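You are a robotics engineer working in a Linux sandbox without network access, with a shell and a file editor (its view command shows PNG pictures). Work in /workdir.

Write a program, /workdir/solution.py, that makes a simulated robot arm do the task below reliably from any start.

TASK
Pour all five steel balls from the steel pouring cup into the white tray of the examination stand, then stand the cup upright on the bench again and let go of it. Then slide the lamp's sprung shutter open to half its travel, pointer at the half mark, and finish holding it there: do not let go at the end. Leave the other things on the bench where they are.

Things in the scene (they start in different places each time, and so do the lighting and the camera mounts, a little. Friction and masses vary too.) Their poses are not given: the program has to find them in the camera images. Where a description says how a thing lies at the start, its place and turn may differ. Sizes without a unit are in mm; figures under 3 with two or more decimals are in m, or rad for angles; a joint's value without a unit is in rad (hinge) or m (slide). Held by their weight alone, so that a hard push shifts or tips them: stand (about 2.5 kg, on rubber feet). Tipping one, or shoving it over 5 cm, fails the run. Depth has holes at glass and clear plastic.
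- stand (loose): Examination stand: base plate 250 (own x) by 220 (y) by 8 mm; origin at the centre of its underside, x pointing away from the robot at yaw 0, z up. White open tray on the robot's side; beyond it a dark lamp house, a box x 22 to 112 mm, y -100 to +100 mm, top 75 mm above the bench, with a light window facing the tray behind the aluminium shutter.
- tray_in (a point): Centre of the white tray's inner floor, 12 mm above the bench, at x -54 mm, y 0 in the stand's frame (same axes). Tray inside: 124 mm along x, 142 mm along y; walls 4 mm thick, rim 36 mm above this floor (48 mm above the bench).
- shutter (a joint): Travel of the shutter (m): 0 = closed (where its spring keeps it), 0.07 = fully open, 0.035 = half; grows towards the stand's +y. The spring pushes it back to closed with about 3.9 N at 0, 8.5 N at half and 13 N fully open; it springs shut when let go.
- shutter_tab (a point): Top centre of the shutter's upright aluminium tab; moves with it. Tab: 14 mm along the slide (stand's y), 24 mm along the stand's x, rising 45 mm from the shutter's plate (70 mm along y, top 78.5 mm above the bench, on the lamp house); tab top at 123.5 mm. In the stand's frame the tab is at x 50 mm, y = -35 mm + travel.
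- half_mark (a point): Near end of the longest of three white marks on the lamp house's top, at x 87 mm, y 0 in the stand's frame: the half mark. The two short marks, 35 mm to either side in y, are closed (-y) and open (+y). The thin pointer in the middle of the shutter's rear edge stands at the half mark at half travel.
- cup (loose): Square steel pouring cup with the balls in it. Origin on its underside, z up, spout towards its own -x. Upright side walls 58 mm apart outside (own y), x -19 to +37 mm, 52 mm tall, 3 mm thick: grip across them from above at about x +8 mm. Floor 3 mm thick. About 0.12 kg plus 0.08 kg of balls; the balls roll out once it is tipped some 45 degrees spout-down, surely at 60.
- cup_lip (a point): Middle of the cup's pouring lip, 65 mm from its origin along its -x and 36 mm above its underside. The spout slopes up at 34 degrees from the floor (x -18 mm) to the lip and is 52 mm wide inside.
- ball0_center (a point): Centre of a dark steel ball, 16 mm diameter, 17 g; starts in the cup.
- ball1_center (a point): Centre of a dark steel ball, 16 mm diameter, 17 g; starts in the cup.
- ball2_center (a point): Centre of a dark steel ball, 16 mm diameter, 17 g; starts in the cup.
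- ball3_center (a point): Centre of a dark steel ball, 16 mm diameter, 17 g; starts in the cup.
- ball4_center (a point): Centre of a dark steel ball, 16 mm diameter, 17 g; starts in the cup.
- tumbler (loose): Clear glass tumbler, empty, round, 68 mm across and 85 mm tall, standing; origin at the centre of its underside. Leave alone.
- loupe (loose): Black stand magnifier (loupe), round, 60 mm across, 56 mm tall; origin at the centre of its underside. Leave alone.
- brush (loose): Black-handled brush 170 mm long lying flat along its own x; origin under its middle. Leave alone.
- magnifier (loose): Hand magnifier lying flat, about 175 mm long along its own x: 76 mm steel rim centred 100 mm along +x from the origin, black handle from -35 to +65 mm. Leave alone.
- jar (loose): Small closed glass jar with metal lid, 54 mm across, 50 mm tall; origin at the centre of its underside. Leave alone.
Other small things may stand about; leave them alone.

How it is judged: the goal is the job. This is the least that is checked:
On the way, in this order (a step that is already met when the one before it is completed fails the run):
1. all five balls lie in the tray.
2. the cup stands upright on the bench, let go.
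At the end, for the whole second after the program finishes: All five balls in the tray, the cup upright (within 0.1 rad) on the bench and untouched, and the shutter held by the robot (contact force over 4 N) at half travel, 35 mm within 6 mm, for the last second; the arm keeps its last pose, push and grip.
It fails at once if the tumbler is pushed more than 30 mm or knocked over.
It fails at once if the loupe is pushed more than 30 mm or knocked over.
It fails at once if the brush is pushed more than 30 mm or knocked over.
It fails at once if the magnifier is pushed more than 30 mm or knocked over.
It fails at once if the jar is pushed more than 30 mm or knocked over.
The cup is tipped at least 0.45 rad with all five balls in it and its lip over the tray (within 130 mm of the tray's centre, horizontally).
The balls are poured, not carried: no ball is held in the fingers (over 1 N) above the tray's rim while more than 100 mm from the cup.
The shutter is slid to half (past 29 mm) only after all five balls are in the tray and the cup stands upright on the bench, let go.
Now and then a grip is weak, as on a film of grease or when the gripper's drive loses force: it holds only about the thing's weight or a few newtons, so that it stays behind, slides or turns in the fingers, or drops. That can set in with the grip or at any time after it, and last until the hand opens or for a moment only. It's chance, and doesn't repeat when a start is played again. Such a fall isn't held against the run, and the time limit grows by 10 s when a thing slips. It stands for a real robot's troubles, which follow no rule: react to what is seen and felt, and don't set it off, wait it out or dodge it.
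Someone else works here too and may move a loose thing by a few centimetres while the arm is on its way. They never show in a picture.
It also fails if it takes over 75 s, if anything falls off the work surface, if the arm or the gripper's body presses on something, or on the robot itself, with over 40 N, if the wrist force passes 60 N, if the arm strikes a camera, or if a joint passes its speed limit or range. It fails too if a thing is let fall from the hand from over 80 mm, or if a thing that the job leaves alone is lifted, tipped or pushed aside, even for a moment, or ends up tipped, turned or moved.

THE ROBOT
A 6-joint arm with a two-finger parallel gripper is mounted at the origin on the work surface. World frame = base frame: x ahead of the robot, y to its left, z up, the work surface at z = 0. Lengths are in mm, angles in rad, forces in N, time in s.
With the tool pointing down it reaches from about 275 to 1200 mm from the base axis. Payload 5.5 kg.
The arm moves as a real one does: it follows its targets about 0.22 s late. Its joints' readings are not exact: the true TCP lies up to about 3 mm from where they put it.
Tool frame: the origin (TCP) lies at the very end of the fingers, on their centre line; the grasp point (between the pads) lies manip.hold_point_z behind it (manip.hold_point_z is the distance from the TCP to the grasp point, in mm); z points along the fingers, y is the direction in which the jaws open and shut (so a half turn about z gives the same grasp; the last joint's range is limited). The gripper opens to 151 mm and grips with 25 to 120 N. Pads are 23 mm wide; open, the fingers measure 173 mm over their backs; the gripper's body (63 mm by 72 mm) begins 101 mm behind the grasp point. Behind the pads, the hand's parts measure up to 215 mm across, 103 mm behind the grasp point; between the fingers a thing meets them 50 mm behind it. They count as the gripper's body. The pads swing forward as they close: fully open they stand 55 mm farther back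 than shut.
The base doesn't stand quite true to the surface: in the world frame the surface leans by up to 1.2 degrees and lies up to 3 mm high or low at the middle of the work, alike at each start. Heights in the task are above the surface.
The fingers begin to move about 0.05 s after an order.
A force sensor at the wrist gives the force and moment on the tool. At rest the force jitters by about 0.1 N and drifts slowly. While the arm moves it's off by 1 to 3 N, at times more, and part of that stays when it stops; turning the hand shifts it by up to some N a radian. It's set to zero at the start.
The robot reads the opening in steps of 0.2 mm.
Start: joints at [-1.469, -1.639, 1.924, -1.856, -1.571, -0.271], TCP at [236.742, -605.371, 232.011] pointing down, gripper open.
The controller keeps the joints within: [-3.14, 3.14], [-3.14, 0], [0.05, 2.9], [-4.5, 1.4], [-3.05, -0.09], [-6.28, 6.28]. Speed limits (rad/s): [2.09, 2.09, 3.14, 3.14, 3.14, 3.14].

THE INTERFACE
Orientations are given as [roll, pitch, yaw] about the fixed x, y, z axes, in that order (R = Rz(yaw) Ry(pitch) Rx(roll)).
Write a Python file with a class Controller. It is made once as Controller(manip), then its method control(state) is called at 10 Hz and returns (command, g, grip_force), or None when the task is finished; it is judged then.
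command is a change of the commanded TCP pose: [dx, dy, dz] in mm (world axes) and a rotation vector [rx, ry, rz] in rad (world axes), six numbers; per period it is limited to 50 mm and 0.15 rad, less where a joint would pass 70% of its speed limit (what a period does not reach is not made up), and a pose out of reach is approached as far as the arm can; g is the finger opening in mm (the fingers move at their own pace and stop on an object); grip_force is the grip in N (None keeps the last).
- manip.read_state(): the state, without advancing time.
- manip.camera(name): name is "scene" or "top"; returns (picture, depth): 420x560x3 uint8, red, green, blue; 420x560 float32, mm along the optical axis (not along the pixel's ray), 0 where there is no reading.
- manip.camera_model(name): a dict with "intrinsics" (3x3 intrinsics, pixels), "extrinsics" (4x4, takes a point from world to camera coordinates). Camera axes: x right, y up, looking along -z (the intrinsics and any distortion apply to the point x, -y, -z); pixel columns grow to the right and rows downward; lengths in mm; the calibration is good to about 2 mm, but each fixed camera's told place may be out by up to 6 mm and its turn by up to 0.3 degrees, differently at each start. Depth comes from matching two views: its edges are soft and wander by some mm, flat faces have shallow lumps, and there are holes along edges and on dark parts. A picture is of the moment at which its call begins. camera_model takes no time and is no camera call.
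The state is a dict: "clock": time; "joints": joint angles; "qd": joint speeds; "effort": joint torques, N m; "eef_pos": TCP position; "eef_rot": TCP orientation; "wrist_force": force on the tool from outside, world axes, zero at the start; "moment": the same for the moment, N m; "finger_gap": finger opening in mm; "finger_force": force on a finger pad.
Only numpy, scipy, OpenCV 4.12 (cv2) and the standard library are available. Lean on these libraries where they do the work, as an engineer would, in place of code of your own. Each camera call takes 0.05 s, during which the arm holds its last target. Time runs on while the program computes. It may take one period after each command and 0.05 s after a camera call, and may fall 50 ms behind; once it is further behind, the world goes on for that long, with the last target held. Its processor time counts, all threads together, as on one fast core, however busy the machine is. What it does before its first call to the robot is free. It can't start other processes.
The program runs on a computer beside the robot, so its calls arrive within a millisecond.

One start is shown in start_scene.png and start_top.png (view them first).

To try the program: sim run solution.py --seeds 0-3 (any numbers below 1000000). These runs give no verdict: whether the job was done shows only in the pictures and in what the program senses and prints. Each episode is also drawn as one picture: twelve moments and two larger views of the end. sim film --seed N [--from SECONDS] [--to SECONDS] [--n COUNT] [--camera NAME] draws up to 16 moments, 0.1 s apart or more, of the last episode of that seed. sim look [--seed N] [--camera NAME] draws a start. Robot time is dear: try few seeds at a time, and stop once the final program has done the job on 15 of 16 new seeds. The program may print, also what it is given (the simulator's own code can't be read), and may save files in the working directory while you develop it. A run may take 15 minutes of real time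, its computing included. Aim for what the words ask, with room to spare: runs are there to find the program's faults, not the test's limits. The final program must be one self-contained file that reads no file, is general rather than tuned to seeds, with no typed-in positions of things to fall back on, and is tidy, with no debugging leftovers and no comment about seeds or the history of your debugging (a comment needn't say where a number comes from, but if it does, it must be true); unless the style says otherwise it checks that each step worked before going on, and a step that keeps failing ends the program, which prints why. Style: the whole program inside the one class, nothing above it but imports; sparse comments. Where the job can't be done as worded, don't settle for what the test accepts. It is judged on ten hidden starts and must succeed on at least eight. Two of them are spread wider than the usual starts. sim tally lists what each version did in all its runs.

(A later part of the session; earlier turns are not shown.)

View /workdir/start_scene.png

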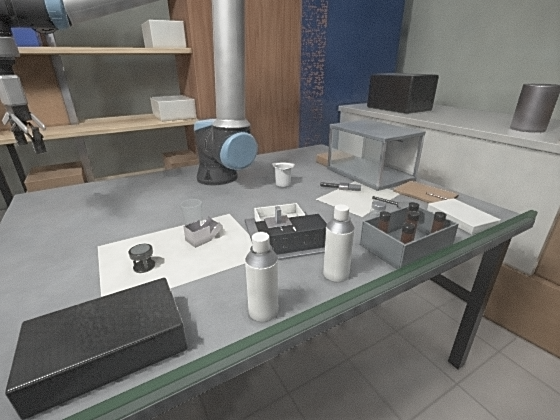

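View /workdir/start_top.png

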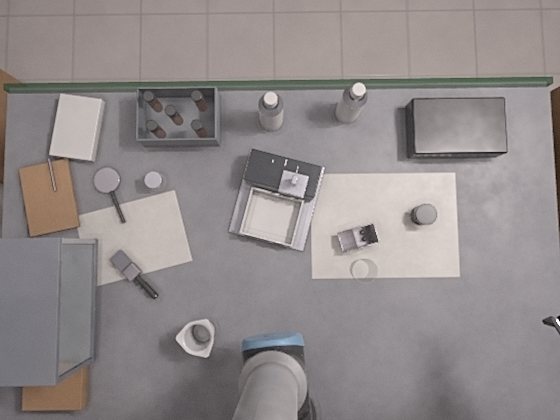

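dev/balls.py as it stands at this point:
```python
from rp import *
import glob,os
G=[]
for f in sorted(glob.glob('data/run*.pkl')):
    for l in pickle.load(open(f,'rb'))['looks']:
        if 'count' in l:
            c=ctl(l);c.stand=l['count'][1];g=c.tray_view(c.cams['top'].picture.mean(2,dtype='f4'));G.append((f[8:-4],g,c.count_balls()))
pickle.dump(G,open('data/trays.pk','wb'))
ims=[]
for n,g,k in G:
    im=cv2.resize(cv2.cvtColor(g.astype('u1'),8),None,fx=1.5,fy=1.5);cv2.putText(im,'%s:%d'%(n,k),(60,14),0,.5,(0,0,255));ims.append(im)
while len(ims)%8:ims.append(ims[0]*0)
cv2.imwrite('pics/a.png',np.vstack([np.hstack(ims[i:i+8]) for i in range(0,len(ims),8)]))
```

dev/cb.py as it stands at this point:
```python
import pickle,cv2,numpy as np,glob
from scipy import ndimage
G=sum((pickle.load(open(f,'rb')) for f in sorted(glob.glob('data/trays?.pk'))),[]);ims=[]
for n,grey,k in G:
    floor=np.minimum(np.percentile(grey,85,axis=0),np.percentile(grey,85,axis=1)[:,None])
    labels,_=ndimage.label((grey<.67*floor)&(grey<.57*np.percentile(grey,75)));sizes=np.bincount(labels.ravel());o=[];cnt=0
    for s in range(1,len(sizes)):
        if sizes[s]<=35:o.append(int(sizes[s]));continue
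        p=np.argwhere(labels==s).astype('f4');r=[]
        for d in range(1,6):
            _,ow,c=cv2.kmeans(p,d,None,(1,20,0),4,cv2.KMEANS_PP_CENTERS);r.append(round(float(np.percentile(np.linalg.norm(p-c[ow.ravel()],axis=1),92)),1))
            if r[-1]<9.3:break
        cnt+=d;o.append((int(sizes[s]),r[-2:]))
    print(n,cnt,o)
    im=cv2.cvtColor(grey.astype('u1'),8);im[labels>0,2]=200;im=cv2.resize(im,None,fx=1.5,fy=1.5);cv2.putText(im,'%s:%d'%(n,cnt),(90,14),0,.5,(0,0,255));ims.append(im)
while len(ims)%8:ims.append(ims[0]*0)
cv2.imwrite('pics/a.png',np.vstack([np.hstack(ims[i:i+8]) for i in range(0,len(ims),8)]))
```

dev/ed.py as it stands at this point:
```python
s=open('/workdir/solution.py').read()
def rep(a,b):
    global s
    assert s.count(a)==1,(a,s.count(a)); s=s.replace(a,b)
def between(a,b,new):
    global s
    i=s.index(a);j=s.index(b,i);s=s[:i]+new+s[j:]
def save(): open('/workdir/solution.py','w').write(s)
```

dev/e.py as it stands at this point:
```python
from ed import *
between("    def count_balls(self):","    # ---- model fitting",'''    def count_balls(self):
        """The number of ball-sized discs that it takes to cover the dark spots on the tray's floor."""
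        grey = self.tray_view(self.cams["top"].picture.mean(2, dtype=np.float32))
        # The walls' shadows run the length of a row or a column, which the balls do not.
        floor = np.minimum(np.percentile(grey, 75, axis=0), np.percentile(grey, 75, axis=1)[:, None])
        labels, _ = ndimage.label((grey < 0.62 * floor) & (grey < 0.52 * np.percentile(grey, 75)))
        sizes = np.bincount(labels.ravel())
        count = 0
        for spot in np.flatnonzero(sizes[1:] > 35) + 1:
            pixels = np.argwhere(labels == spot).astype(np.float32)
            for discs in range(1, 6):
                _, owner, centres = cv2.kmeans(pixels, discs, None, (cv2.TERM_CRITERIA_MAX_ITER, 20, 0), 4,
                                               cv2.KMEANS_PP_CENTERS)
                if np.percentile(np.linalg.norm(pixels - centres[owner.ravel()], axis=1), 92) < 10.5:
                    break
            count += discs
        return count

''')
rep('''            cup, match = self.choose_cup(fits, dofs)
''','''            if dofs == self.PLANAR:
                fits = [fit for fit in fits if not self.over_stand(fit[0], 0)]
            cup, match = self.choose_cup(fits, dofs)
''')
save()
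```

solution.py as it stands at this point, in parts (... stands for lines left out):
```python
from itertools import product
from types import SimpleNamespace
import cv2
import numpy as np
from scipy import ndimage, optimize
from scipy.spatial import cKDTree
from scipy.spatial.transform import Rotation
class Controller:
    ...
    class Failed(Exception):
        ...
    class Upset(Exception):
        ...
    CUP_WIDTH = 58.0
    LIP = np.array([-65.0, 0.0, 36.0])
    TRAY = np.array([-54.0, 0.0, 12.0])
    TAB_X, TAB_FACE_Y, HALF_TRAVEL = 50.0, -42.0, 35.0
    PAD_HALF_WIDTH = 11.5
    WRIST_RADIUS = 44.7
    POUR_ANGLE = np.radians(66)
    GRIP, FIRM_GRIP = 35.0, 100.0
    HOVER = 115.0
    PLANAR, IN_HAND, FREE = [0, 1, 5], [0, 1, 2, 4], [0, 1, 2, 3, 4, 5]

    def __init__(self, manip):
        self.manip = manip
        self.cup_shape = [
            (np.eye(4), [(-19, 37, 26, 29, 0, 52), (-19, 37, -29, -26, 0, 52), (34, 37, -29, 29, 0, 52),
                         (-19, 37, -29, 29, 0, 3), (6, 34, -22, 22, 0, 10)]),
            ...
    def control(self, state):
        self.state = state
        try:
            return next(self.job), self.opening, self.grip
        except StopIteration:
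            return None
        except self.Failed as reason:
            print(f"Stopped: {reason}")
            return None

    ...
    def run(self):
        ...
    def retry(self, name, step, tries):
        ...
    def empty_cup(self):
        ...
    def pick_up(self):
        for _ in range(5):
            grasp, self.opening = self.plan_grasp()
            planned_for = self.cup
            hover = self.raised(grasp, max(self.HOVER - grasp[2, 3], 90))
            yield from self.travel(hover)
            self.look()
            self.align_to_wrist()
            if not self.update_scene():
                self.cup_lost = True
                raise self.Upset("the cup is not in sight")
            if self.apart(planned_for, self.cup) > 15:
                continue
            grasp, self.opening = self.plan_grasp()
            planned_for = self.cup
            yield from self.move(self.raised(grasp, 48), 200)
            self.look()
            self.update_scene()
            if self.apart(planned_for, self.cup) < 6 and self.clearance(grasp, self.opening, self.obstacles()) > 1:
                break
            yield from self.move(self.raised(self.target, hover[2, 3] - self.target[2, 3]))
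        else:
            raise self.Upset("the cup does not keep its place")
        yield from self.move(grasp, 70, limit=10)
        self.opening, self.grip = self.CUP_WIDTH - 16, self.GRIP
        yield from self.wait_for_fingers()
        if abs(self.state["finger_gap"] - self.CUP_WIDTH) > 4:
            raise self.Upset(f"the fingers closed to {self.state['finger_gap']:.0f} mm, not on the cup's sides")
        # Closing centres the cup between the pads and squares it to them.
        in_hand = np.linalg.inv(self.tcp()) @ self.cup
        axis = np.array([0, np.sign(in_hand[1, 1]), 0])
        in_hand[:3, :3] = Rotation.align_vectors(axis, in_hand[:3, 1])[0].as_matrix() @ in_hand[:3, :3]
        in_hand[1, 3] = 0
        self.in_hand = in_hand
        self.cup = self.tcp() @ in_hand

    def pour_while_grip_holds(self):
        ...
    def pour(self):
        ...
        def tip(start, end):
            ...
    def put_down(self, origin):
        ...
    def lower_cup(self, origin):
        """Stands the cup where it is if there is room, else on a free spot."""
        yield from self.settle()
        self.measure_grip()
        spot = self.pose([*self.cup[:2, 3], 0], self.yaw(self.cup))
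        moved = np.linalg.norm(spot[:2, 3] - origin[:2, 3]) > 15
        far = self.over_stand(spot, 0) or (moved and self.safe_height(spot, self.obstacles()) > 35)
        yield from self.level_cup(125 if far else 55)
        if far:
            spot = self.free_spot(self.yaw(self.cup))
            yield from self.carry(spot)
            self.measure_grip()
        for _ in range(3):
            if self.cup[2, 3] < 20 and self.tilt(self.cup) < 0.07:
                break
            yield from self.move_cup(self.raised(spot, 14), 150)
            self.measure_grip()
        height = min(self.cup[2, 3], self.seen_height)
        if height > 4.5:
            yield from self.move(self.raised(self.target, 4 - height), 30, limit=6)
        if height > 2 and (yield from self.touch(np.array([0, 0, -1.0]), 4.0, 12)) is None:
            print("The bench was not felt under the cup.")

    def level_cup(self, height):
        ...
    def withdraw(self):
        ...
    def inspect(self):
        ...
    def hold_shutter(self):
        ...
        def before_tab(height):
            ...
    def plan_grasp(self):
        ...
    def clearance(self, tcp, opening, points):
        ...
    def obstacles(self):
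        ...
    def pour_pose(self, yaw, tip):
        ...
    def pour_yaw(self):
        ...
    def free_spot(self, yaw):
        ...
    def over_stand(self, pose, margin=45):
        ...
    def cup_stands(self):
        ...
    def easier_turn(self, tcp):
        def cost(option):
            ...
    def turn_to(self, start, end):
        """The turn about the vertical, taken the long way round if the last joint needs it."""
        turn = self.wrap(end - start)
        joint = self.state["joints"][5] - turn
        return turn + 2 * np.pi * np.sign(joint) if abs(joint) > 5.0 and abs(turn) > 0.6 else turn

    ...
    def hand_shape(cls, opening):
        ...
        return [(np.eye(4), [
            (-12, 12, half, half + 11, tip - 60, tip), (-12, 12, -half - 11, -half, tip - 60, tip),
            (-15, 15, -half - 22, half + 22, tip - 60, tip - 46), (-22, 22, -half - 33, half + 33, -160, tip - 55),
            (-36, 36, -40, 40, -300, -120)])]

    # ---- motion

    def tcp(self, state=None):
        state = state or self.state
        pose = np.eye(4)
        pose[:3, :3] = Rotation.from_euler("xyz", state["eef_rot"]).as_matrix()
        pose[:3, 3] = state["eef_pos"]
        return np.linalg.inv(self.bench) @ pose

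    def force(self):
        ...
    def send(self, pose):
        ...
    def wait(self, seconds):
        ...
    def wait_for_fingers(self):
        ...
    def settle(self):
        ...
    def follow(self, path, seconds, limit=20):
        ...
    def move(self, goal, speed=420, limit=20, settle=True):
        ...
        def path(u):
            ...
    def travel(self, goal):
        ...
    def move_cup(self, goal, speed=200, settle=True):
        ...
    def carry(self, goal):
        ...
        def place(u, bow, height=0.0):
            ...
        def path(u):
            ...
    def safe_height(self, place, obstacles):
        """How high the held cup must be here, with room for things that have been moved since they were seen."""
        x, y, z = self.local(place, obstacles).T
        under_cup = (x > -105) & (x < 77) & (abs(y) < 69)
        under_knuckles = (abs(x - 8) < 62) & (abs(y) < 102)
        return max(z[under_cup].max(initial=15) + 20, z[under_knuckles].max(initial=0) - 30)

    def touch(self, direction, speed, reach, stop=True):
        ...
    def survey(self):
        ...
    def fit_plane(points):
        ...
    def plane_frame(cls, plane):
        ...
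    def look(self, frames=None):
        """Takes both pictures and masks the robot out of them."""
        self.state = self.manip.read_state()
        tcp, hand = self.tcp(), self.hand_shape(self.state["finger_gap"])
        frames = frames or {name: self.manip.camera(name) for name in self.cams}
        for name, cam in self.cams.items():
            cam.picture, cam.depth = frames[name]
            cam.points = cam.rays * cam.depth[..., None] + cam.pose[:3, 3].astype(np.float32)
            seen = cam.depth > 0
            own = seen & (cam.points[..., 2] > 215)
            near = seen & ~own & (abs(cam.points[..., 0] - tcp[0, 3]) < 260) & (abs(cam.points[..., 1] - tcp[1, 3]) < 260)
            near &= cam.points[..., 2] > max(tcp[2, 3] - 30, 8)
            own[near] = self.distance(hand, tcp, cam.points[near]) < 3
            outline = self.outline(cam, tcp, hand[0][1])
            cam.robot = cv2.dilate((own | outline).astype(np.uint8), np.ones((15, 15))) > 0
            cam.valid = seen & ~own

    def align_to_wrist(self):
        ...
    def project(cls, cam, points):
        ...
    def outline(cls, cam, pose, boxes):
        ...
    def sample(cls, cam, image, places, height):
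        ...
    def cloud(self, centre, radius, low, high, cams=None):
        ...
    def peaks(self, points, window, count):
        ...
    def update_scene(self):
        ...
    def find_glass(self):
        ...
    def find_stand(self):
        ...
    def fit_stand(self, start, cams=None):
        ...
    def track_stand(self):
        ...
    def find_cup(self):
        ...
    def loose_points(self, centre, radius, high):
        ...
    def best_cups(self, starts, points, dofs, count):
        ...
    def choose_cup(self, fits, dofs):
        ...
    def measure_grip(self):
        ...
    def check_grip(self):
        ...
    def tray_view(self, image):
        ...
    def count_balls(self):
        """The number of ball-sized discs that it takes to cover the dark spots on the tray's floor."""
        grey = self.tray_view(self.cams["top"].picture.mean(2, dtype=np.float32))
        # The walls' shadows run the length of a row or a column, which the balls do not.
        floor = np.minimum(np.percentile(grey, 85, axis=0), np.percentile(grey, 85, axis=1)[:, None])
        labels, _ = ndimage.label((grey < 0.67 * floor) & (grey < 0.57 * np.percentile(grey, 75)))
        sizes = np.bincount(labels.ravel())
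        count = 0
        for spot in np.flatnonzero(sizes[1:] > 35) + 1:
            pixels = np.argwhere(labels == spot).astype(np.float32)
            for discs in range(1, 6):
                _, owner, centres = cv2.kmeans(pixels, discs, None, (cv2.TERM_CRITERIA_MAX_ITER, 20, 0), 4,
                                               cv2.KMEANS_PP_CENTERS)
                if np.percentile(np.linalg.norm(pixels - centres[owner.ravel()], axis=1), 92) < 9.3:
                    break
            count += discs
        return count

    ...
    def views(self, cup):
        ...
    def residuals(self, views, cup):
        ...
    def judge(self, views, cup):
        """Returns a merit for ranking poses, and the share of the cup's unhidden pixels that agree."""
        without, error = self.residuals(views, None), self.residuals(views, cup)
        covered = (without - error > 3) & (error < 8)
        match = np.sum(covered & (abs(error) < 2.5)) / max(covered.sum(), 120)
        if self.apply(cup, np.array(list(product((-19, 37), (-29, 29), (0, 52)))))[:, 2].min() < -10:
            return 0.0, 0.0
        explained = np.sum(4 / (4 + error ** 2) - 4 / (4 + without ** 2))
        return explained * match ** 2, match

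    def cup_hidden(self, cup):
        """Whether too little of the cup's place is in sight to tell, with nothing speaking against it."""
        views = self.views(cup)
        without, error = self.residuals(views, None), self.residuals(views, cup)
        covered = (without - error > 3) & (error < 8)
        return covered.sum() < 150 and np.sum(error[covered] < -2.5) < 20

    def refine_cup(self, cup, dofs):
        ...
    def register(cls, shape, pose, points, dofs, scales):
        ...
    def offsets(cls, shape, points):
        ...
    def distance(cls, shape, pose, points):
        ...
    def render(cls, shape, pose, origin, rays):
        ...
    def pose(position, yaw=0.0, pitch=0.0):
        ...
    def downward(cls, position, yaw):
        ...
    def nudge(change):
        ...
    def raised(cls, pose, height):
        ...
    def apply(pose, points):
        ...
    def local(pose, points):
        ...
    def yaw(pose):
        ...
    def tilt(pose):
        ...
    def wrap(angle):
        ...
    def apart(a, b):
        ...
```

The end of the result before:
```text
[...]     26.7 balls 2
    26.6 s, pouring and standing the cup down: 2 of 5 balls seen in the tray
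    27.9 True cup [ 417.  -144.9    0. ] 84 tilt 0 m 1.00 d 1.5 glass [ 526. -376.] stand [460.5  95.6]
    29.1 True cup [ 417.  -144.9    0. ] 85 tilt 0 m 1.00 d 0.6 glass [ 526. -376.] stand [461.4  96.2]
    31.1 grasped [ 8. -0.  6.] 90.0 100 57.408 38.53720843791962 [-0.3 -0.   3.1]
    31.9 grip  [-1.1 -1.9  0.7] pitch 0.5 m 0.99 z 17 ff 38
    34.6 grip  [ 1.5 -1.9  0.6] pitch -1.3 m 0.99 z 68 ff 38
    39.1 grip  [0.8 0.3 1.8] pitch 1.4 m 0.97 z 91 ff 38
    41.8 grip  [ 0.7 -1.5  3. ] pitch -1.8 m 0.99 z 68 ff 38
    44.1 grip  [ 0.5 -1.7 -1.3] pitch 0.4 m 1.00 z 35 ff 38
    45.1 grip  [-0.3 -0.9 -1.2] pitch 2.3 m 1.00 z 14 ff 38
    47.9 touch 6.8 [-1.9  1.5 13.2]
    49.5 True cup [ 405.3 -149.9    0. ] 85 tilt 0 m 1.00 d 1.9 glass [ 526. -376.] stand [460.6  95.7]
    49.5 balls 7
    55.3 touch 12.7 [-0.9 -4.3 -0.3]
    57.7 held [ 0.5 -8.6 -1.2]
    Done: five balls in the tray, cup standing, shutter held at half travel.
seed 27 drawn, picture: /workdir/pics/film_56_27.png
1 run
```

```bash
cd /workdir; python3 dev/balls.py; cp data/trays.pk data/trays0.pk; python3 dev/cb.py | grep -e ^4127 -e ^781
```

View /workdir/pics/a.png

```text
4127 13 [(271, [12.6, 8.3]), (105, [14.2, 7.2]), (1736, [12.5, 11.1]), 2, 7, 15, 4, 1, (179, [9.4, 6.4]), 1]
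4127 2 [(144, [16.0, 8.2])]
4127 7 [(188, [7.7]), (180, [7.5]), (211, [8.5]), (88, [12.4, 6.5]), (211, [7.9]), (187, [7.7])]
```

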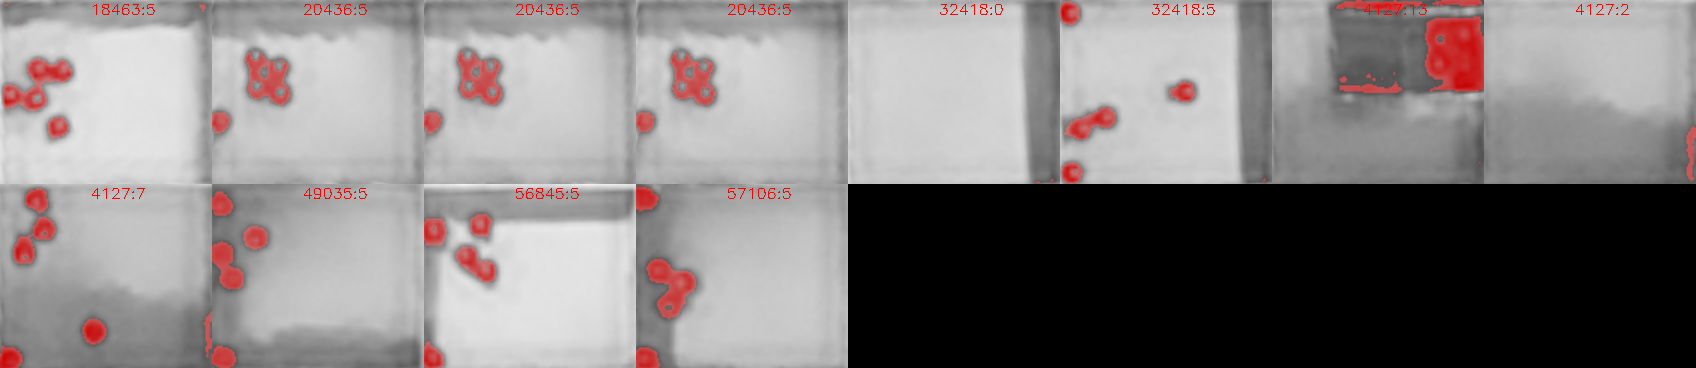

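```bash
cd /workdir; cat > dev/e.py <<'E'
from ed import *
between("        # The walls' shadows run","            pixels = np.argwhere",'''        grey /= np.percentile(grey, 75)
        # The walls' shadows run the length of a row or a column, which the balls do not.
        floor = np.minimum(np.percentile(grey, 85, axis=0), np.percentile(grey, 85, axis=1)[:, None])
        labels, spots = ndimage.label(grey < np.minimum(0.67 * floor, 0.57))
        count = 0
        for spot in range(1, spots + 1):
            if np.sum(grey[labels == spot] < 0.46) < 25:
                continue
''')
rep("92) < 9.3","92) < 9.7")
rep("except self.Failed as reason:","except (self.Failed, self.Upset) as reason:")
rep('''    def tcp(self, state=None):
        state = state or self.state
''','''    def tcp(self):
''')
rep('state["eef_rot"]','self.state["eef_rot"]');rep('state["eef_pos"]','self.state["eef_pos"]')
rep("abs(joint) > 5.0","abs(joint) > 4.4")
rep('''            self.update_scene()
            if self.apart(planned_for, self.cup) < 6 and self.clearance(grasp, self.opening, self.obstacles()) > 1:
''','''            in_place = self.update_scene() and self.apart(planned_for, self.cup) < 6
            if in_place and self.clearance(grasp, self.opening, self.obstacles()) > 1:
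''')
rep("    HOVER = 115.0\n","    HOVER, LOW_CARRY = 115.0, 35.0\n")
rep("self.obstacles()) > 35)","self.obstacles()) > self.LOW_CARRY)")
rep("max(z[under_cup].max(initial=15) + 20, z[under_knuckles].max(initial=0) - 30)","max(self.LOW_CARRY, z[under_cup].max(initial=0) + 20, z[under_knuckles].max(initial=0) - 30)")
rep('''            near = seen & ~own & (abs(cam.points[..., 0] - tcp[0, 3]) < 260) & (abs(cam.points[..., 1] - tcp[1, 3]) < 260)
            near &= cam.points[..., 2] > max(tcp[2, 3] - 30, 8)
''','''            x, y, z = np.moveaxis(cam.points, -1, 0)
            near = seen & ~own & (abs(x - tcp[0, 3]) < 260) & (abs(y - tcp[1, 3]) < 260) & (z > max(tcp[2, 3] - 30, 8))
''')
rep('''        explained = np.sum(4''','''        explained = np.sum(4''')
rep('''        without, error = self.residuals(views, None), self.residuals(views, cup)
        covered = (without - error > 3) & (error < 8)
        match = np.sum(covered & (abs(error) < 2.5)) / max(covered.sum(), 120)
        if self.apply(cup, np.array(list(product((-19, 37), (-29, 29), (0, 52)))))[:, 2].min() < -10:
            return 0.0, 0.0
''','''        corners = self.apply(cup, np.array(list(product((-19, 37), (-29, 29), (0, 52)))))
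        if corners[:, 2].min() < -10:
            return 0.0, 0.0
        without, error = self.residuals(views, None), self.residuals(views, cup)
        covered = (without - error > 3) & (error < 8)
        match = np.sum(covered & (abs(error) < 2.5)) / max(covered.sum(), 120)
''')
save()
E
python3 dev/e.py; cat > dev/cb2.py <<'E'
import sys;sys.path.insert(0,'.')
import pickle,numpy as np
from scipy import ndimage
from solution import Controller
from types import SimpleNamespace as NS
c=Controller(None);c.cams['top']=NS(picture=np.zeros((2,2,3)))
for n,g,k in pickle.load(open('data/trays0.pk','rb')):
    c.tray_view=lambda im:g.copy();G=g/np.percentile(g,75);L,m=ndimage.label(G<np.minimum(.57,.67*np.minimum(np.percentile(G,85,axis=0),np.percentile(G,85,axis=1)[:,None])))
    print(n,c.count_balls(),[int((G[L==i]<.46).sum()) for i in range(1,m+1) if (L==i).sum()>30])
E
python3 dev/cb2.py; sed -n '470,$p' solution.py; awk 'length>120' solution.py
```

```text
18463 5 [525, 100]
20436 5 [359, 76]
20436 5 [360, 73]
20436 5 [355, 69]
32418 0 []
32418 5 [120, 109, 282, 112]
4127 10 [141, 30, 1503, 1]
4127 2 [34]
4127 7 [138, 130, 145, 25, 188, 182]
49035 5 [167, 128, 374, 189]
56845 5 [136, 199, 240, 160]
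57106 5 [192, 610, 193]
        if goal[2, 3] < height:
            yield from self.move(self.raised(goal, height - goal[2, 3]), settle=False)
        yield from self.move(goal)

    def move_cup(self, goal, speed=200, settle=True):
        yield from self.move(goal @ np.linalg.inv(self.in_hand), speed, settle=settle)

    def carry(self, goal):
        """Takes the upright cup to the goal, round or over what is in the way, as low as it can."""
        start = self.target @ self.in_hand
        shift = (goal - start)[:2, 3]
        turn = self.turn_to(self.yaw(start), self.yaw(goal))
        obstacles, steps = self.obstacles(), np.linspace(0, 1, 31)

        def place(u, bow, height=0.0):
            sideways = 4 * u * (1 - u) * bow * np.array([-shift[1], shift[0]])
            return self.pose([*(start[:2, 3] + u * shift + sideways), height], self.yaw(start) + u * turn)

        routes = []
        for bow in (0, 0.15, -0.15, 0.3, -0.3):
            places = [place(u, bow) for u in steps]
            line = np.array([pose[:2, 3] for pose in places])
            length = np.linalg.norm(np.diff(line, axis=0), axis=1).sum()
            needs = np.array([self.safe_height(pose, obstacles) for pose in places])
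            needs[[0, -1]] = np.maximum(needs[[0, -1]], [start[2, 3], goal[2, 3]])
            heights = (needs - 0.7 * np.hypot(length, 80 * turn) * abs(steps - steps[:, None])).max(1)
            cramped = max(0, 340 - np.linalg.norm(line, axis=1).min())
            routes.append((heights.mean() + 0.5 * heights.max() + 0.1 * length + 5 * cramped, bow, length, heights))
        _, bow, length, heights = min(routes, key=lambda route: route[0])

        def path(u):
            return place(u, bow, np.interp(u, steps, heights)) @ np.linalg.inv(self.in_hand)

        if self.apart(path(0), self.target) > 1:
            yield from self.move(path(0), 200, settle=False)
        yield from self.follow(path, 1.5 * max(length / 280, abs(turn) / 1.2, 0.5))
        yield from self.settle()

    def safe_height(self, place, obstacles):
        """How high the held cup must be here, with room for things that have been moved since they were seen."""
        x, y, z = self.local(place, obstacles).T
        under_cup = (x > -105) & (x < 77) & (abs(y) < 69)
        under_knuckles = (abs(x - 8) < 62) & (abs(y) < 102)
        return max(self.LOW_CARRY, z[under_cup].max(initial=0) + 20, z[under_knuckles].max(initial=0) - 30)

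    def touch(self, direction, speed, reach, stop=True):
        """Creeps until the wrist feels contact; returns where that began, or None."""
        unloaded = self.force()
        for _ in range(int(reach * 10 / speed)):
            before = self.tcp()[:3, 3]
            yield from self.send(self.pose(direction * speed / 10) @ self.target)
            if (unloaded - self.force()) @ direction > 1.9:
                contact = (before + self.tcp()[:3, 3]) / 2
                if stop:
                    yield from self.send(self.pose(contact - self.target[:3, 3]) @ self.target)
                return contact
        return None

    # ---- cameras

    def survey(self):
        """Levels both cameras on the bench, ties them together on the stand and finds everything."""
        frames, planes = {}, []
        for name in ("top", "scene"):
            model = self.manip.camera_model(name)
            k, pose = model["intrinsics"], np.linalg.inv(model["extrinsics"])
            frames[name] = self.manip.camera(name)
            depth = frames[name][1]
            v, u = np.indices(depth.shape)
            rays = np.stack([(u - k[0, 2]) / k[0, 0], (k[1, 2] - v) / k[1, 1], -np.ones(depth.shape)], -1)
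            plane = self.fit_plane(self.apply(pose, (rays * depth[..., None])[depth > 0][::5]))
            planes.append(plane)
            pose = np.linalg.inv(self.plane_frame(plane)) @ pose
            self.cams[name] = SimpleNamespace(k=k, pose=pose, rays=(rays @ pose[:3, :3].T).astype(np.float32))
        # The surface lies within 3 mm of z = 0 at the middle of the work, which is surer than the cameras.
        plane = np.mean(planes, axis=0)
        plane[2] = 0.5 * np.clip(plane[2], -4, 4)
        self.bench = self.plane_frame(plane)
        self.target = self.tcp()

        self.look(frames)
        self.stand = self.find_stand()
        seen = [self.fit_stand(self.stand, [cam])[0][:3, 3] for cam in self.cams.values()]
        for cam, place in zip(self.cams.values(), seen):
            cam.pose[:3, 3] += np.mean(seen, axis=0) - place
        self.look(frames)
        top = self.cams["top"]
        bare = self.sample(top, (top.valid & (abs(top.points[..., 2]) < 9)).astype(np.float32), self.grid, 0)
        self.open_bench = cv2.blur(bare, (25, 25)) > 0.4
        if not self.update_scene():
            raise self.Failed("the cup was not found")

    @staticmethod
    def fit_plane(points):
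        """Slopes and height of the bench about a point in the middle of the reach."""
        x, y, z = points.T
        points = points[(abs(z) < 30) & (x > 150) & (x < 900) & (abs(y) < 700)]
        basis = np.c_[points[:, 0] - 550, points[:, 1], np.ones(len(points))]
        keep = np.ones(len(points), bool)
        for band in (12, 7, 5, 4, 4, 4):
            plane = np.linalg.lstsq(basis[keep], points[keep, 2], rcond=None)[0]
            keep = abs(points[:, 2] - basis @ plane) < band
        return plane

    @classmethod
    def plane_frame(cls, plane):
        return cls.nudge([550, 0, plane[2], plane[1], -plane[0], 0]) @ cls.pose([-550, 0, 0])

    def look(self, frames=None):
        """Takes both pictures and masks the robot out of them."""
        self.state = self.manip.read_state()
        tcp, hand = self.tcp(), self.hand_shape(self.state["finger_gap"])
        frames = frames or {name: self.manip.camera(name) for name in self.cams}
        for name, cam in self.cams.items():
            cam.picture, cam.depth = frames[name]
            cam.points = cam.rays * cam.depth[..., None] + cam.pose[:3, 3].astype(np.float32)
            seen = cam.depth > 0
            own = seen & (cam.points[..., 2] > 215)
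            x, y, z = np.moveaxis(cam.points, -1, 0)
            near = seen & ~own & (abs(x - tcp[0, 3]) < 260) & (abs(y - tcp[1, 3]) < 260) & (z > max(tcp[2, 3] - 30, 8))
            own[near] = self.distance(hand, tcp, cam.points[near]) < 3
            outline = self.outline(cam, tcp, hand[0][1])
            cam.robot = cv2.dilate((own | outline).astype(np.uint8), np.ones((15, 15))) > 0
            cam.valid = seen & ~own

    def align_to_wrist(self):
        """Shifts the cameras so that the round wrist is seen where the joints say it is."""
        cam, tcp = self.cams["scene"], self.tcp()
        points = self.local(tcp, cam.points[(cam.depth > 0) & (cam.points[..., 2] > 250)])
        points = points[(abs(points[:, 2] + 315) < 20) & (np.hypot(*points[:, :2].T) < 62), :2]
        if len(points) < 250 or tcp[2, 2] > -0.98:
            return
        fit = optimize.least_squares(lambda centre: np.hypot(*(points - centre).T) - self.WRIST_RADIUS,
                                     np.zeros(2), loss="cauchy", f_scale=1.5)
        if np.median(abs(fit.fun)) > 2 or np.linalg.norm(fit.x) > 16:
            return
        shift = -(tcp[:3, :2] @ fit.x) * [1, 1, 0]
        for cam in self.cams.values():
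            cam.pose[:3, 3] += shift
            cam.points += shift.astype(np.float32)
        self.things, self.glass = self.things + shift, self.glass + shift[:2]
        self.stand, self.cup = self.pose(shift) @ self.stand, self.pose(shift) @ self.cup

    @classmethod
    def project(cls, cam, points):
        x, y, z = np.moveaxis(cls.local(cam.pose, points), -1, 0)
        return cam.k[0, 2] - cam.k[0, 0] * x / z, cam.k[1, 2] + cam.k[1, 1] * y / z

    @classmethod
    def outline(cls, cam, pose, boxes):
        """The pixels within the convex outline of the boxes."""
        corners = np.array([corner for box in boxes for corner in product(box[:2], box[2:4], box[4:])], float)
        pixels = np.round(np.transpose(cls.project(cam, cls.apply(pose, corners)))).astype(np.int32)
        return cv2.fillConvexPoly(np.zeros(cam.depth.shape, np.uint8), cv2.convexHull(pixels), 1) > 0

    @classmethod
    def sample(cls, cam, image, places, height):
        u, v = cls.project(cam, np.dstack([places, np.full(places.shape[:2], height)]))
        return cv2.remap(image, u.astype(np.float32), v.astype(np.float32), cv2.INTER_LINEAR)

    def cloud(self, centre, radius, low, high, cams=None):
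        parts = []
        for cam in cams or self.cams.values():
            points = cam.points[cam.valid & (cam.points[..., 2] > low) & (cam.points[..., 2] < high)]
            parts.append(points[np.hypot(*(points[:, :2] - centre[:2]).T) < radius])
        return np.vstack(parts)

    def peaks(self, points, window, count):
        """Places on the bench around which the points cover the most area."""
        cells = np.round((points[:, :2] - self.grid[0, 0]) / 4).astype(int)
        cells = cells[((cells >= 0) & (cells < self.grid.shape[:2])).all(1)]
        cover = np.zeros(self.grid.shape[:2], np.float32)
        cover[tuple(cells.T)] = 1
        cover = cv2.GaussianBlur(cover, (0, 0), window / 12)
        best = (cover == ndimage.maximum_filter(cover, window // 4)) & (cover > 0.1)
        return self.grid[best][np.argsort(-cover[best])[:count]]

    # ---- finding things

    def update_scene(self):
        """Updates everything on the bench from the last pictures; returns whether the cup was found."""
        self.track_stand()
        self.find_glass()
        if not self.find_cup():
            return False
        top = self.cams["top"]
        raised = (top.valid & (top.points[..., 2] > 13)).astype(np.uint8)
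        raised = cv2.morphologyEx(raised, cv2.MORPH_OPEN, np.ones((2, 2))) > 0
        cup = self.outline(top, self.cup, [(-74, 46, -38, 38, 0, 52)])
        holes = cv2.morphologyEx((top.depth == 0).astype(np.uint8), cv2.MORPH_OPEN, np.ones((7, 7))) > 0
        rays, origin = top.rays[holes & ~top.robot & ~cup], top.pose[:3, 3]
        # Soft depth edges make narrow things look lower than they are; what is clear gives no height at all.
        points = np.vstack([top.points[raised & top.valid & ~top.robot & ~cup] + [0, 0, 4],
                            origin + rays * (56 - origin[2]) / rays[:, 2:]])
        x, y, _ = self.local(self.stand, points).T
        points = points[((abs(x) > 130) | (abs(y) > 115)) & (points[:, 0] > 100) & (points[:, 0] < 1000)]
        u, v = np.round(self.project(top, self.things)).astype(int)
        hidden = top.robot[v.clip(0, top.robot.shape[0] - 1), u.clip(0, top.robot.shape[1] - 1)]
        self.things = np.vstack([points, self.things[hidden]])
        return True

    def find_glass(self):
        """The tumbler is where a ring of depth holes lines up at every height in both views."""
        radii = 4 * np.hypot(*np.mgrid[-14:15, -14:15])
        score = 0
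        for cam, (height, radius) in product(self.cams.values(), ((75, 31), (45, 28), (15, 25))):
            holes = self.sample(cam, (cam.depth == 0).astype(np.float32), self.grid, height)
            wall, around = abs(radii - radius) < 3, abs(radii - radius - 20) < 3
            score = score + cv2.filter2D(holes, -1, wall / wall.sum() - around / around.sum()) / 6
        if self.glass is not None:
            score = score * (np.linalg.norm(self.grid - self.glass, axis=2) < 70)
        place = self.grid[np.unravel_index(score.argmax(), score.shape)]
        if self.glass is None and score.max() < 0.25:
            raise self.Failed("the tumbler was not found, so it cannot be avoided")
        # One view alone is less exact, so it only counts when the tumbler has plainly moved.
        if self.glass is None or score.max() > 0.55 or (score.max() > 0.25 and np.linalg.norm(place - self.glass) > 20):
            self.glass = place

    def find_stand(self):
        top = [self.cams["top"]]
        fits = []
        for place in self.peaks(self.cloud(np.zeros(2), 1100, 68, 84, top), 110, 8):
            points = self.cloud(place, 230, 17, 130, top)[::12]
            for yaw in (-0.5, 0, 0.5):
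                start = self.pose([*place, 0], yaw) @ self.pose([-67, 0, 0])
                fits.append(self.register(self.stand_shape, start, points, self.PLANAR, (25, 20, 15, 10, 8, 6, 4, 4)))
        if not fits:
            raise self.Failed("the stand was not found")
        return max(fits, key=lambda fit: fit[1])[0]

    def fit_stand(self, start, cams=None):
        points = self.cloud(start[:3, 3], 200, 17, 130, cams)[::3]
        return self.register(self.stand_shape, start, points, self.PLANAR, (15, 10, 6, 4, 3, 3, 3))

    def track_stand(self):
        stand, support = self.fit_stand(self.stand)
        if self.apart(stand, self.stand) > 3:
            starts = [self.stand @ self.pose([x, y, 0]) for x, y in product((-30, 30), repeat=2)]
            stand = max([self.fit_stand(start) for start in [stand] + starts], key=lambda fit: fit[1])[0]
            stand, support = self.fit_stand(stand)
        if support < 200:
            raise self.Failed("the stand is not in sight")
        self.stand = stand

    def find_cup(self):
        """Looks for the cup where it was, then upright anywhere near, then fallen."""
        last = self.cup
        if last is not None:
            if not self.cup_lost and self.cup_hidden(last):
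                return True
            dofs = self.PLANAR if self.cup_stands() else self.FREE
            start = self.pose([*last[:2, 3], 0], self.yaw(last)) if self.cup_stands() else last
            cup, match = self.refine_cup(start, dofs)
            if match > 0.9 and self.apart(cup, last) < 10:
                self.cup = cup
                return True
        centre, radius = (np.zeros(2), 1000) if last is None else (last[:2, 3], 220)
        turns = np.arange(8) * np.pi / 4
        searches = [(self.PLANAR, 62, [(0, 0)], [0]),
                    (self.PLANAR, 62, list(product((-18, 18), repeat=2)), [0])]
        if last is not None:
            searches.append((self.FREE, 130, [(0, 0), (-22, 0), (22, 0)], [0, -0.6, 0.6, -1.5, 1.5]))
        best, best_match = None, 0.8
        for dofs, high, shifts, pitches in searches:
            points, fits = self.loose_points(centre, radius, high), []
            places = list(self.peaks(points, 70, 20 if last is None else 4))
            if dofs == self.FREE and self.over_stand(last):
                places += [self.apply(self.stand, self.TRAY + [0, y, 0])[:2] for y in (-20, 30)]
            for place in places:
                near = points[np.hypot(*(points[:, :2] - place).T) < 95]
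                if len(near) < 30:
                    continue
                middle = [*place, 25 if dofs == self.PLANAR else np.median(near[:, 2])]
                starts = [self.pose(middle, turn) @ self.pose([*shift, 0], pitch=pitch) @ self.pose([14, 0, -25])
                          for turn, shift, pitch in product(turns, shifts, pitches)]
                fits += self.best_cups(starts, near, dofs, 4 if len(starts) < 50 else 12)
            if dofs == self.PLANAR:
                fits = [fit for fit in fits if not self.over_stand(fit[0], 0)]
            cup, match = self.choose_cup(fits, dofs)
            if match > best_match:
                best, best_match = cup, match
            if best_match > 0.92:
                break
        if best is not None:
            self.cup = best
        return best is not None

    def loose_points(self, centre, radius, high):
        points = self.cloud(centre, radius, 12, high)
        near = np.hypot(*(points[:, :2] - self.stand[:2, 3]).T) < 180
        near[near] = self.distance(self.stand_shape, self.stand, points[near]) < 6
        return points[~near]

    def best_cups(self, starts, points, dofs, count):
        """Registers each start to the points; returns the best few with their merit in the depth images."""
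        points = points[::len(points) // 200 + 1]
        fits = [self.register(self.cup_shape, start, points, dofs, (20, 15, 12, 10, 8, 6, 5, 4, 4)) for start in starts]
        cups = []
        for cup, _ in sorted(fits, key=lambda fit: -fit[1]):
            if len(cups) < count and all(self.apart(cup, other) > 8 for other in cups):
                cups.append(cup)
        return [(cup, self.judge(self.views(cup), cup)[0]) for cup in cups]

    def choose_cup(self, fits, dofs):
        fits = [self.refine_cup(cup, dofs) for cup, _ in sorted(fits, key=lambda fit: -fit[1])[:3]]
        return max(fits, key=lambda fit: self.judge(self.views(fit[0]), fit[0])[0], default=(None, 0))

    def measure_grip(self):
        """Sees how the cup sits in the fingers; returns whether it has slipped."""
        self.look()
        self.track_stand()
        expected = self.tcp() @ self.in_hand
        cup, match = self.refine_cup(expected, self.IN_HAND)
        if match < 0.85 or self.apart(cup, expected) > 6:
            pivot = self.pose([8, 0, 35])
            starts = [self.raised(expected @ pivot @ self.pose([0, 0, 0], pitch=pitch) @ np.linalg.inv(pivot), -drop)
                      for pitch, drop in product((0, -0.4, 0.4, -0.8, 0.8, -1.2, 1.2), (0, 18))]
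            points = self.loose_points(expected[:3, 3], 110, expected[2, 3] + 90)
            points = points[abs(self.local(expected, points)[:, 1]) < 36]
            fits = [(cup, np.inf)] + self.best_cups(starts, points, self.IN_HAND, 6)
            cup, match = self.choose_cup(fits, self.IN_HAND)
        if match < 0.7:
            print("The cup cannot be made out in the hand; going by the fingers.")
            cup = expected
        change = np.linalg.inv(expected) @ cup
        along, across, up = change[:3, 3]
        slipped = abs(along) > 14 or abs(up) > 7 or self.tilt(change) > 0.12
        if slipped:
            # The pads keep the cup centred, so a sideways offset is the cameras' error.
            self.in_hand = np.linalg.inv(self.tcp()) @ cup @ self.pose([0, -across, 0])
            self.grip = self.FIRM_GRIP
        self.cup = self.tcp() @ self.in_hand
        self.seen_height = min(self.apply(cup, np.array([[-19.0, 0, 0], [37, 0, 0], self.LIP]))[:, 2])
        return slipped

    def check_grip(self):
        if self.measure_grip():
            raise self.Upset("the cup slipped in the fingers")

    def tray_view(self, image):
        """An overhead image resampled over the tray's floor, one pixel to the millimetre."""
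        x, y = np.mgrid[-61:62, -70:71]
        places = self.apply(self.stand, np.dstack([x, y, 0 * x]) + self.TRAY)[..., :2]
        return self.sample(self.cams["top"], image, places, 20)

    def count_balls(self):
        """The number of ball-sized discs that it takes to cover the dark spots on the tray's floor."""
        grey = self.tray_view(self.cams["top"].picture.mean(2, dtype=np.float32))
        grey /= np.percentile(grey, 75)
        # The walls' shadows run the length of a row or a column, which the balls do not.
        floor = np.minimum(np.percentile(grey, 85, axis=0), np.percentile(grey, 85, axis=1)[:, None])
        labels, spots = ndimage.label(grey < np.minimum(0.67 * floor, 0.57))
        count = 0
        for spot in range(1, spots + 1):
            if np.sum(grey[labels == spot] < 0.46) < 25:
                continue
            pixels = np.argwhere(labels == spot).astype(np.float32)
            for discs in range(1, 6):
                _, owner, centres = cv2.kmeans(pixels, discs, None, (cv2.TERM_CRITERIA_MAX_ITER, 20, 0), 4,
                                               cv2.KMEANS_PP_CENTERS)
                if np.percentile(np.linalg.norm(pixels - centres[owner.ravel()], axis=1), 92) < 9.7:
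                    break
            count += discs
        return count

    # ---- model fitting

    def views(self, cup):
        """Each camera's patch around the cup, with the depth it would have without the cup."""
        middle = self.apply(cup, np.array([-14.0, 0, 26]))
        views = []
        for cam in self.cams.values():
            u, v = np.round(self.project(cam, middle)).astype(int)
            size = int(-78 * cam.k[0, 0] / self.local(cam.pose, middle)[2])
            patch = np.s_[max(v - size, 0):max(v + size, 0), max(u - size, 0):max(u + size, 0)]
            depth, valid, rays, origin = cam.depth[patch], cam.valid[patch], cam.rays[patch], cam.pose[:3, 3]
            # Depth next to the hand or to a hole is smeared.
            kernel = np.ones((3, 3))
            valid = cv2.erode(valid.astype(np.uint8), kernel) > 0
            if valid.sum() < 50:
                continue
            behind = np.minimum(-origin[2] / np.minimum(rays[..., 2], -0.05),
                                self.render(self.stand_shape, self.stand, origin, rays)).astype(np.float32)
            step = cv2.morphologyEx(depth, cv2.MORPH_GRADIENT, kernel)
            views.append(SimpleNamespace(origin=origin, rays=rays, behind=behind, valid=valid,
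                                         depth=depth[valid], noise=3 + 0.2 * step[valid]))
        return views

    def residuals(self, views, cup):
        parts = [np.empty(0)]
        for view in views:
            depth = view.behind
            if cup is not None:
                depth = np.minimum(depth, self.render(self.cup_shape, cup, view.origin, view.rays))
            parts.append((cv2.GaussianBlur(depth, (0, 0), 1.2)[view.valid] - view.depth) / view.noise)
        return np.concatenate(parts)

    def judge(self, views, cup):
        """Returns a merit for ranking poses, and the share of the cup's unhidden pixels that agree."""
        corners = self.apply(cup, np.array(list(product((-19, 37), (-29, 29), (0, 52)))))
        if corners[:, 2].min() < -10:
            return 0.0, 0.0
        without, error = self.residuals(views, None), self.residuals(views, cup)
        covered = (without - error > 3) & (error < 8)
        match = np.sum(covered & (abs(error) < 2.5)) / max(covered.sum(), 120)
        explained = np.sum(4 / (4 + error ** 2) - 4 / (4 + without ** 2))
        return explained * match ** 2, match

    def cup_hidden(self, cup):
        """Whether too little of the cup's place is in sight to tell, with nothing speaking against it."""
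        views = self.views(cup)
        without, error = self.residuals(views, None), self.residuals(views, cup)
        covered = (without - error > 3) & (error < 8)
        return covered.sum() < 150 and np.sum(error[covered] < -2.5) < 20

    def refine_cup(self, cup, dofs):
        """Fits the rendered cup to the depth images; returns it and how well it matches."""
        views = self.views(cup)
        steps = np.eye(6)[dofs] * [1, 1, 1, 1 / 40, 1 / 40, 1 / 40]
        for iteration in range(6):
            error = self.residuals(views, cup)
            if iteration % 3 == 0:
                slope = np.array([self.residuals(views, cup @ self.nudge(1.5 * step))
                                  - self.residuals(views, cup @ self.nudge(-1.5 * step)) for step in steps]) / 3
            weighted = slope / (1 + error ** 2 / 4) ** 2
            change = np.linalg.solve(weighted @ slope.T + np.eye(len(dofs)), weighted @ error)
            cup = cup @ self.nudge(-1.4 * change @ steps)
        return cup, self.judge(views, cup)[1]

    @classmethod
    def register(cls, shape, pose, points, dofs, scales):
        """Iterative closest points; returns the pose and how many points lie on the shape."""
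        for scale in scales:
            local = cls.local(pose, points)
            offset = cls.offsets(shape, local)
            length = np.linalg.norm(offset, axis=1)
            normal = offset / (length[:, None] + 1e-9)
            slope = np.c_[normal, np.cross(local, normal) / 40][:, dofs].T
            weighted = slope / (1 + (length / scale) ** 2) ** 2
            change = np.zeros(6)
            change[dofs] = np.linalg.solve(weighted @ slope.T + np.eye(len(dofs)), weighted @ length)
            pose = pose @ cls.nudge(change * [1, 1, 1, 1 / 40, 1 / 40, 1 / 40])
        return pose, np.exp(-(cls.distance(shape, pose, points) / 4) ** 2).sum()

    @classmethod
    def offsets(cls, shape, points):
        """Vectors from the nearest point of the shape to each point."""
        options = []
        for frame, boxes in shape:
            boxes, local = np.array(boxes, float)[:, None], cls.local(frame, points)
            options.append((local - np.clip(local, boxes[..., 0::2], boxes[..., 1::2])) @ frame[:3, :3].T)
        options = np.concatenate(options)
        return options[np.einsum("bpi,bpi->bp", options, options).argmin(0), np.arange(len(points))]

    @classmethod
    def distance(cls, shape, pose, points):
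        return np.linalg.norm(cls.offsets(shape, cls.local(pose, points)), axis=1)

    @classmethod
    def render(cls, shape, pose, origin, rays):
        depth = np.full(rays.shape[:2], np.inf, np.float32)
        for frame, boxes in shape:
            frame = pose @ frame
            inverse = (1 / (frame[:3, :3].T @ rays.reshape(-1, 3).T + 1e-9)).astype(np.float32)
            sides = (np.reshape(boxes, (-1, 3, 2)) - cls.local(frame, origin)[:, None]).astype(np.float32)
            low, high = sides[..., :1] * inverse, sides[..., 1:] * inverse
            enter, leave = np.minimum(low, high).max(1), np.maximum(low, high).min(1)
            depth = np.minimum(depth, np.where(enter < leave, enter, np.inf).min(0).reshape(depth.shape))
        return depth

    # ---- poses

    @staticmethod
    def pose(position, yaw=0.0, pitch=0.0):
        pose = np.eye(4)
        pose[:3, :3] = Rotation.from_euler("xyz", [0, pitch, yaw]).as_matrix()
        pose[:3, 3] = position
        return pose

    @classmethod
    def downward(cls, position, yaw):
        return cls.pose(position, yaw, np.pi)

    @staticmethod
    def nudge(change):
        pose = np.eye(4)
        pose[:3, :3] = cv2.Rodrigues(np.array(change[3:], float))[0]
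        pose[:3, 3] = change[:3]
        return pose

    @classmethod
    def raised(cls, pose, height):
        return cls.pose([0, 0, height]) @ pose

    @staticmethod
    def apply(pose, points):
        return points @ pose[:3, :3].T + pose[:3, 3]

    @staticmethod
    def local(pose, points):
        return (points - pose[:3, 3]) @ pose[:3, :3]

    @staticmethod
    def yaw(pose):
        """Heading taken from the y axis, which pitching leaves alone."""
        return np.arctan2(-pose[0, 1], pose[1, 1])

    @staticmethod
    def tilt(pose):
        return np.arccos(np.clip(pose[2, 2], -1, 1))

    @staticmethod
    def wrap(angle):
        return (angle + np.pi) % (2 * np.pi) - np.pi

    @staticmethod
    def apart(a, b):
        """Distance between two poses, a turn counting as its arc at 60 mm."""
        angle = Rotation.from_matrix(a[:3, :3].T @ b[:3, :3]).magnitude()
        return np.hypot(np.linalg.norm(a[:3, 3] - b[:3, 3]), 60 * angle)
```

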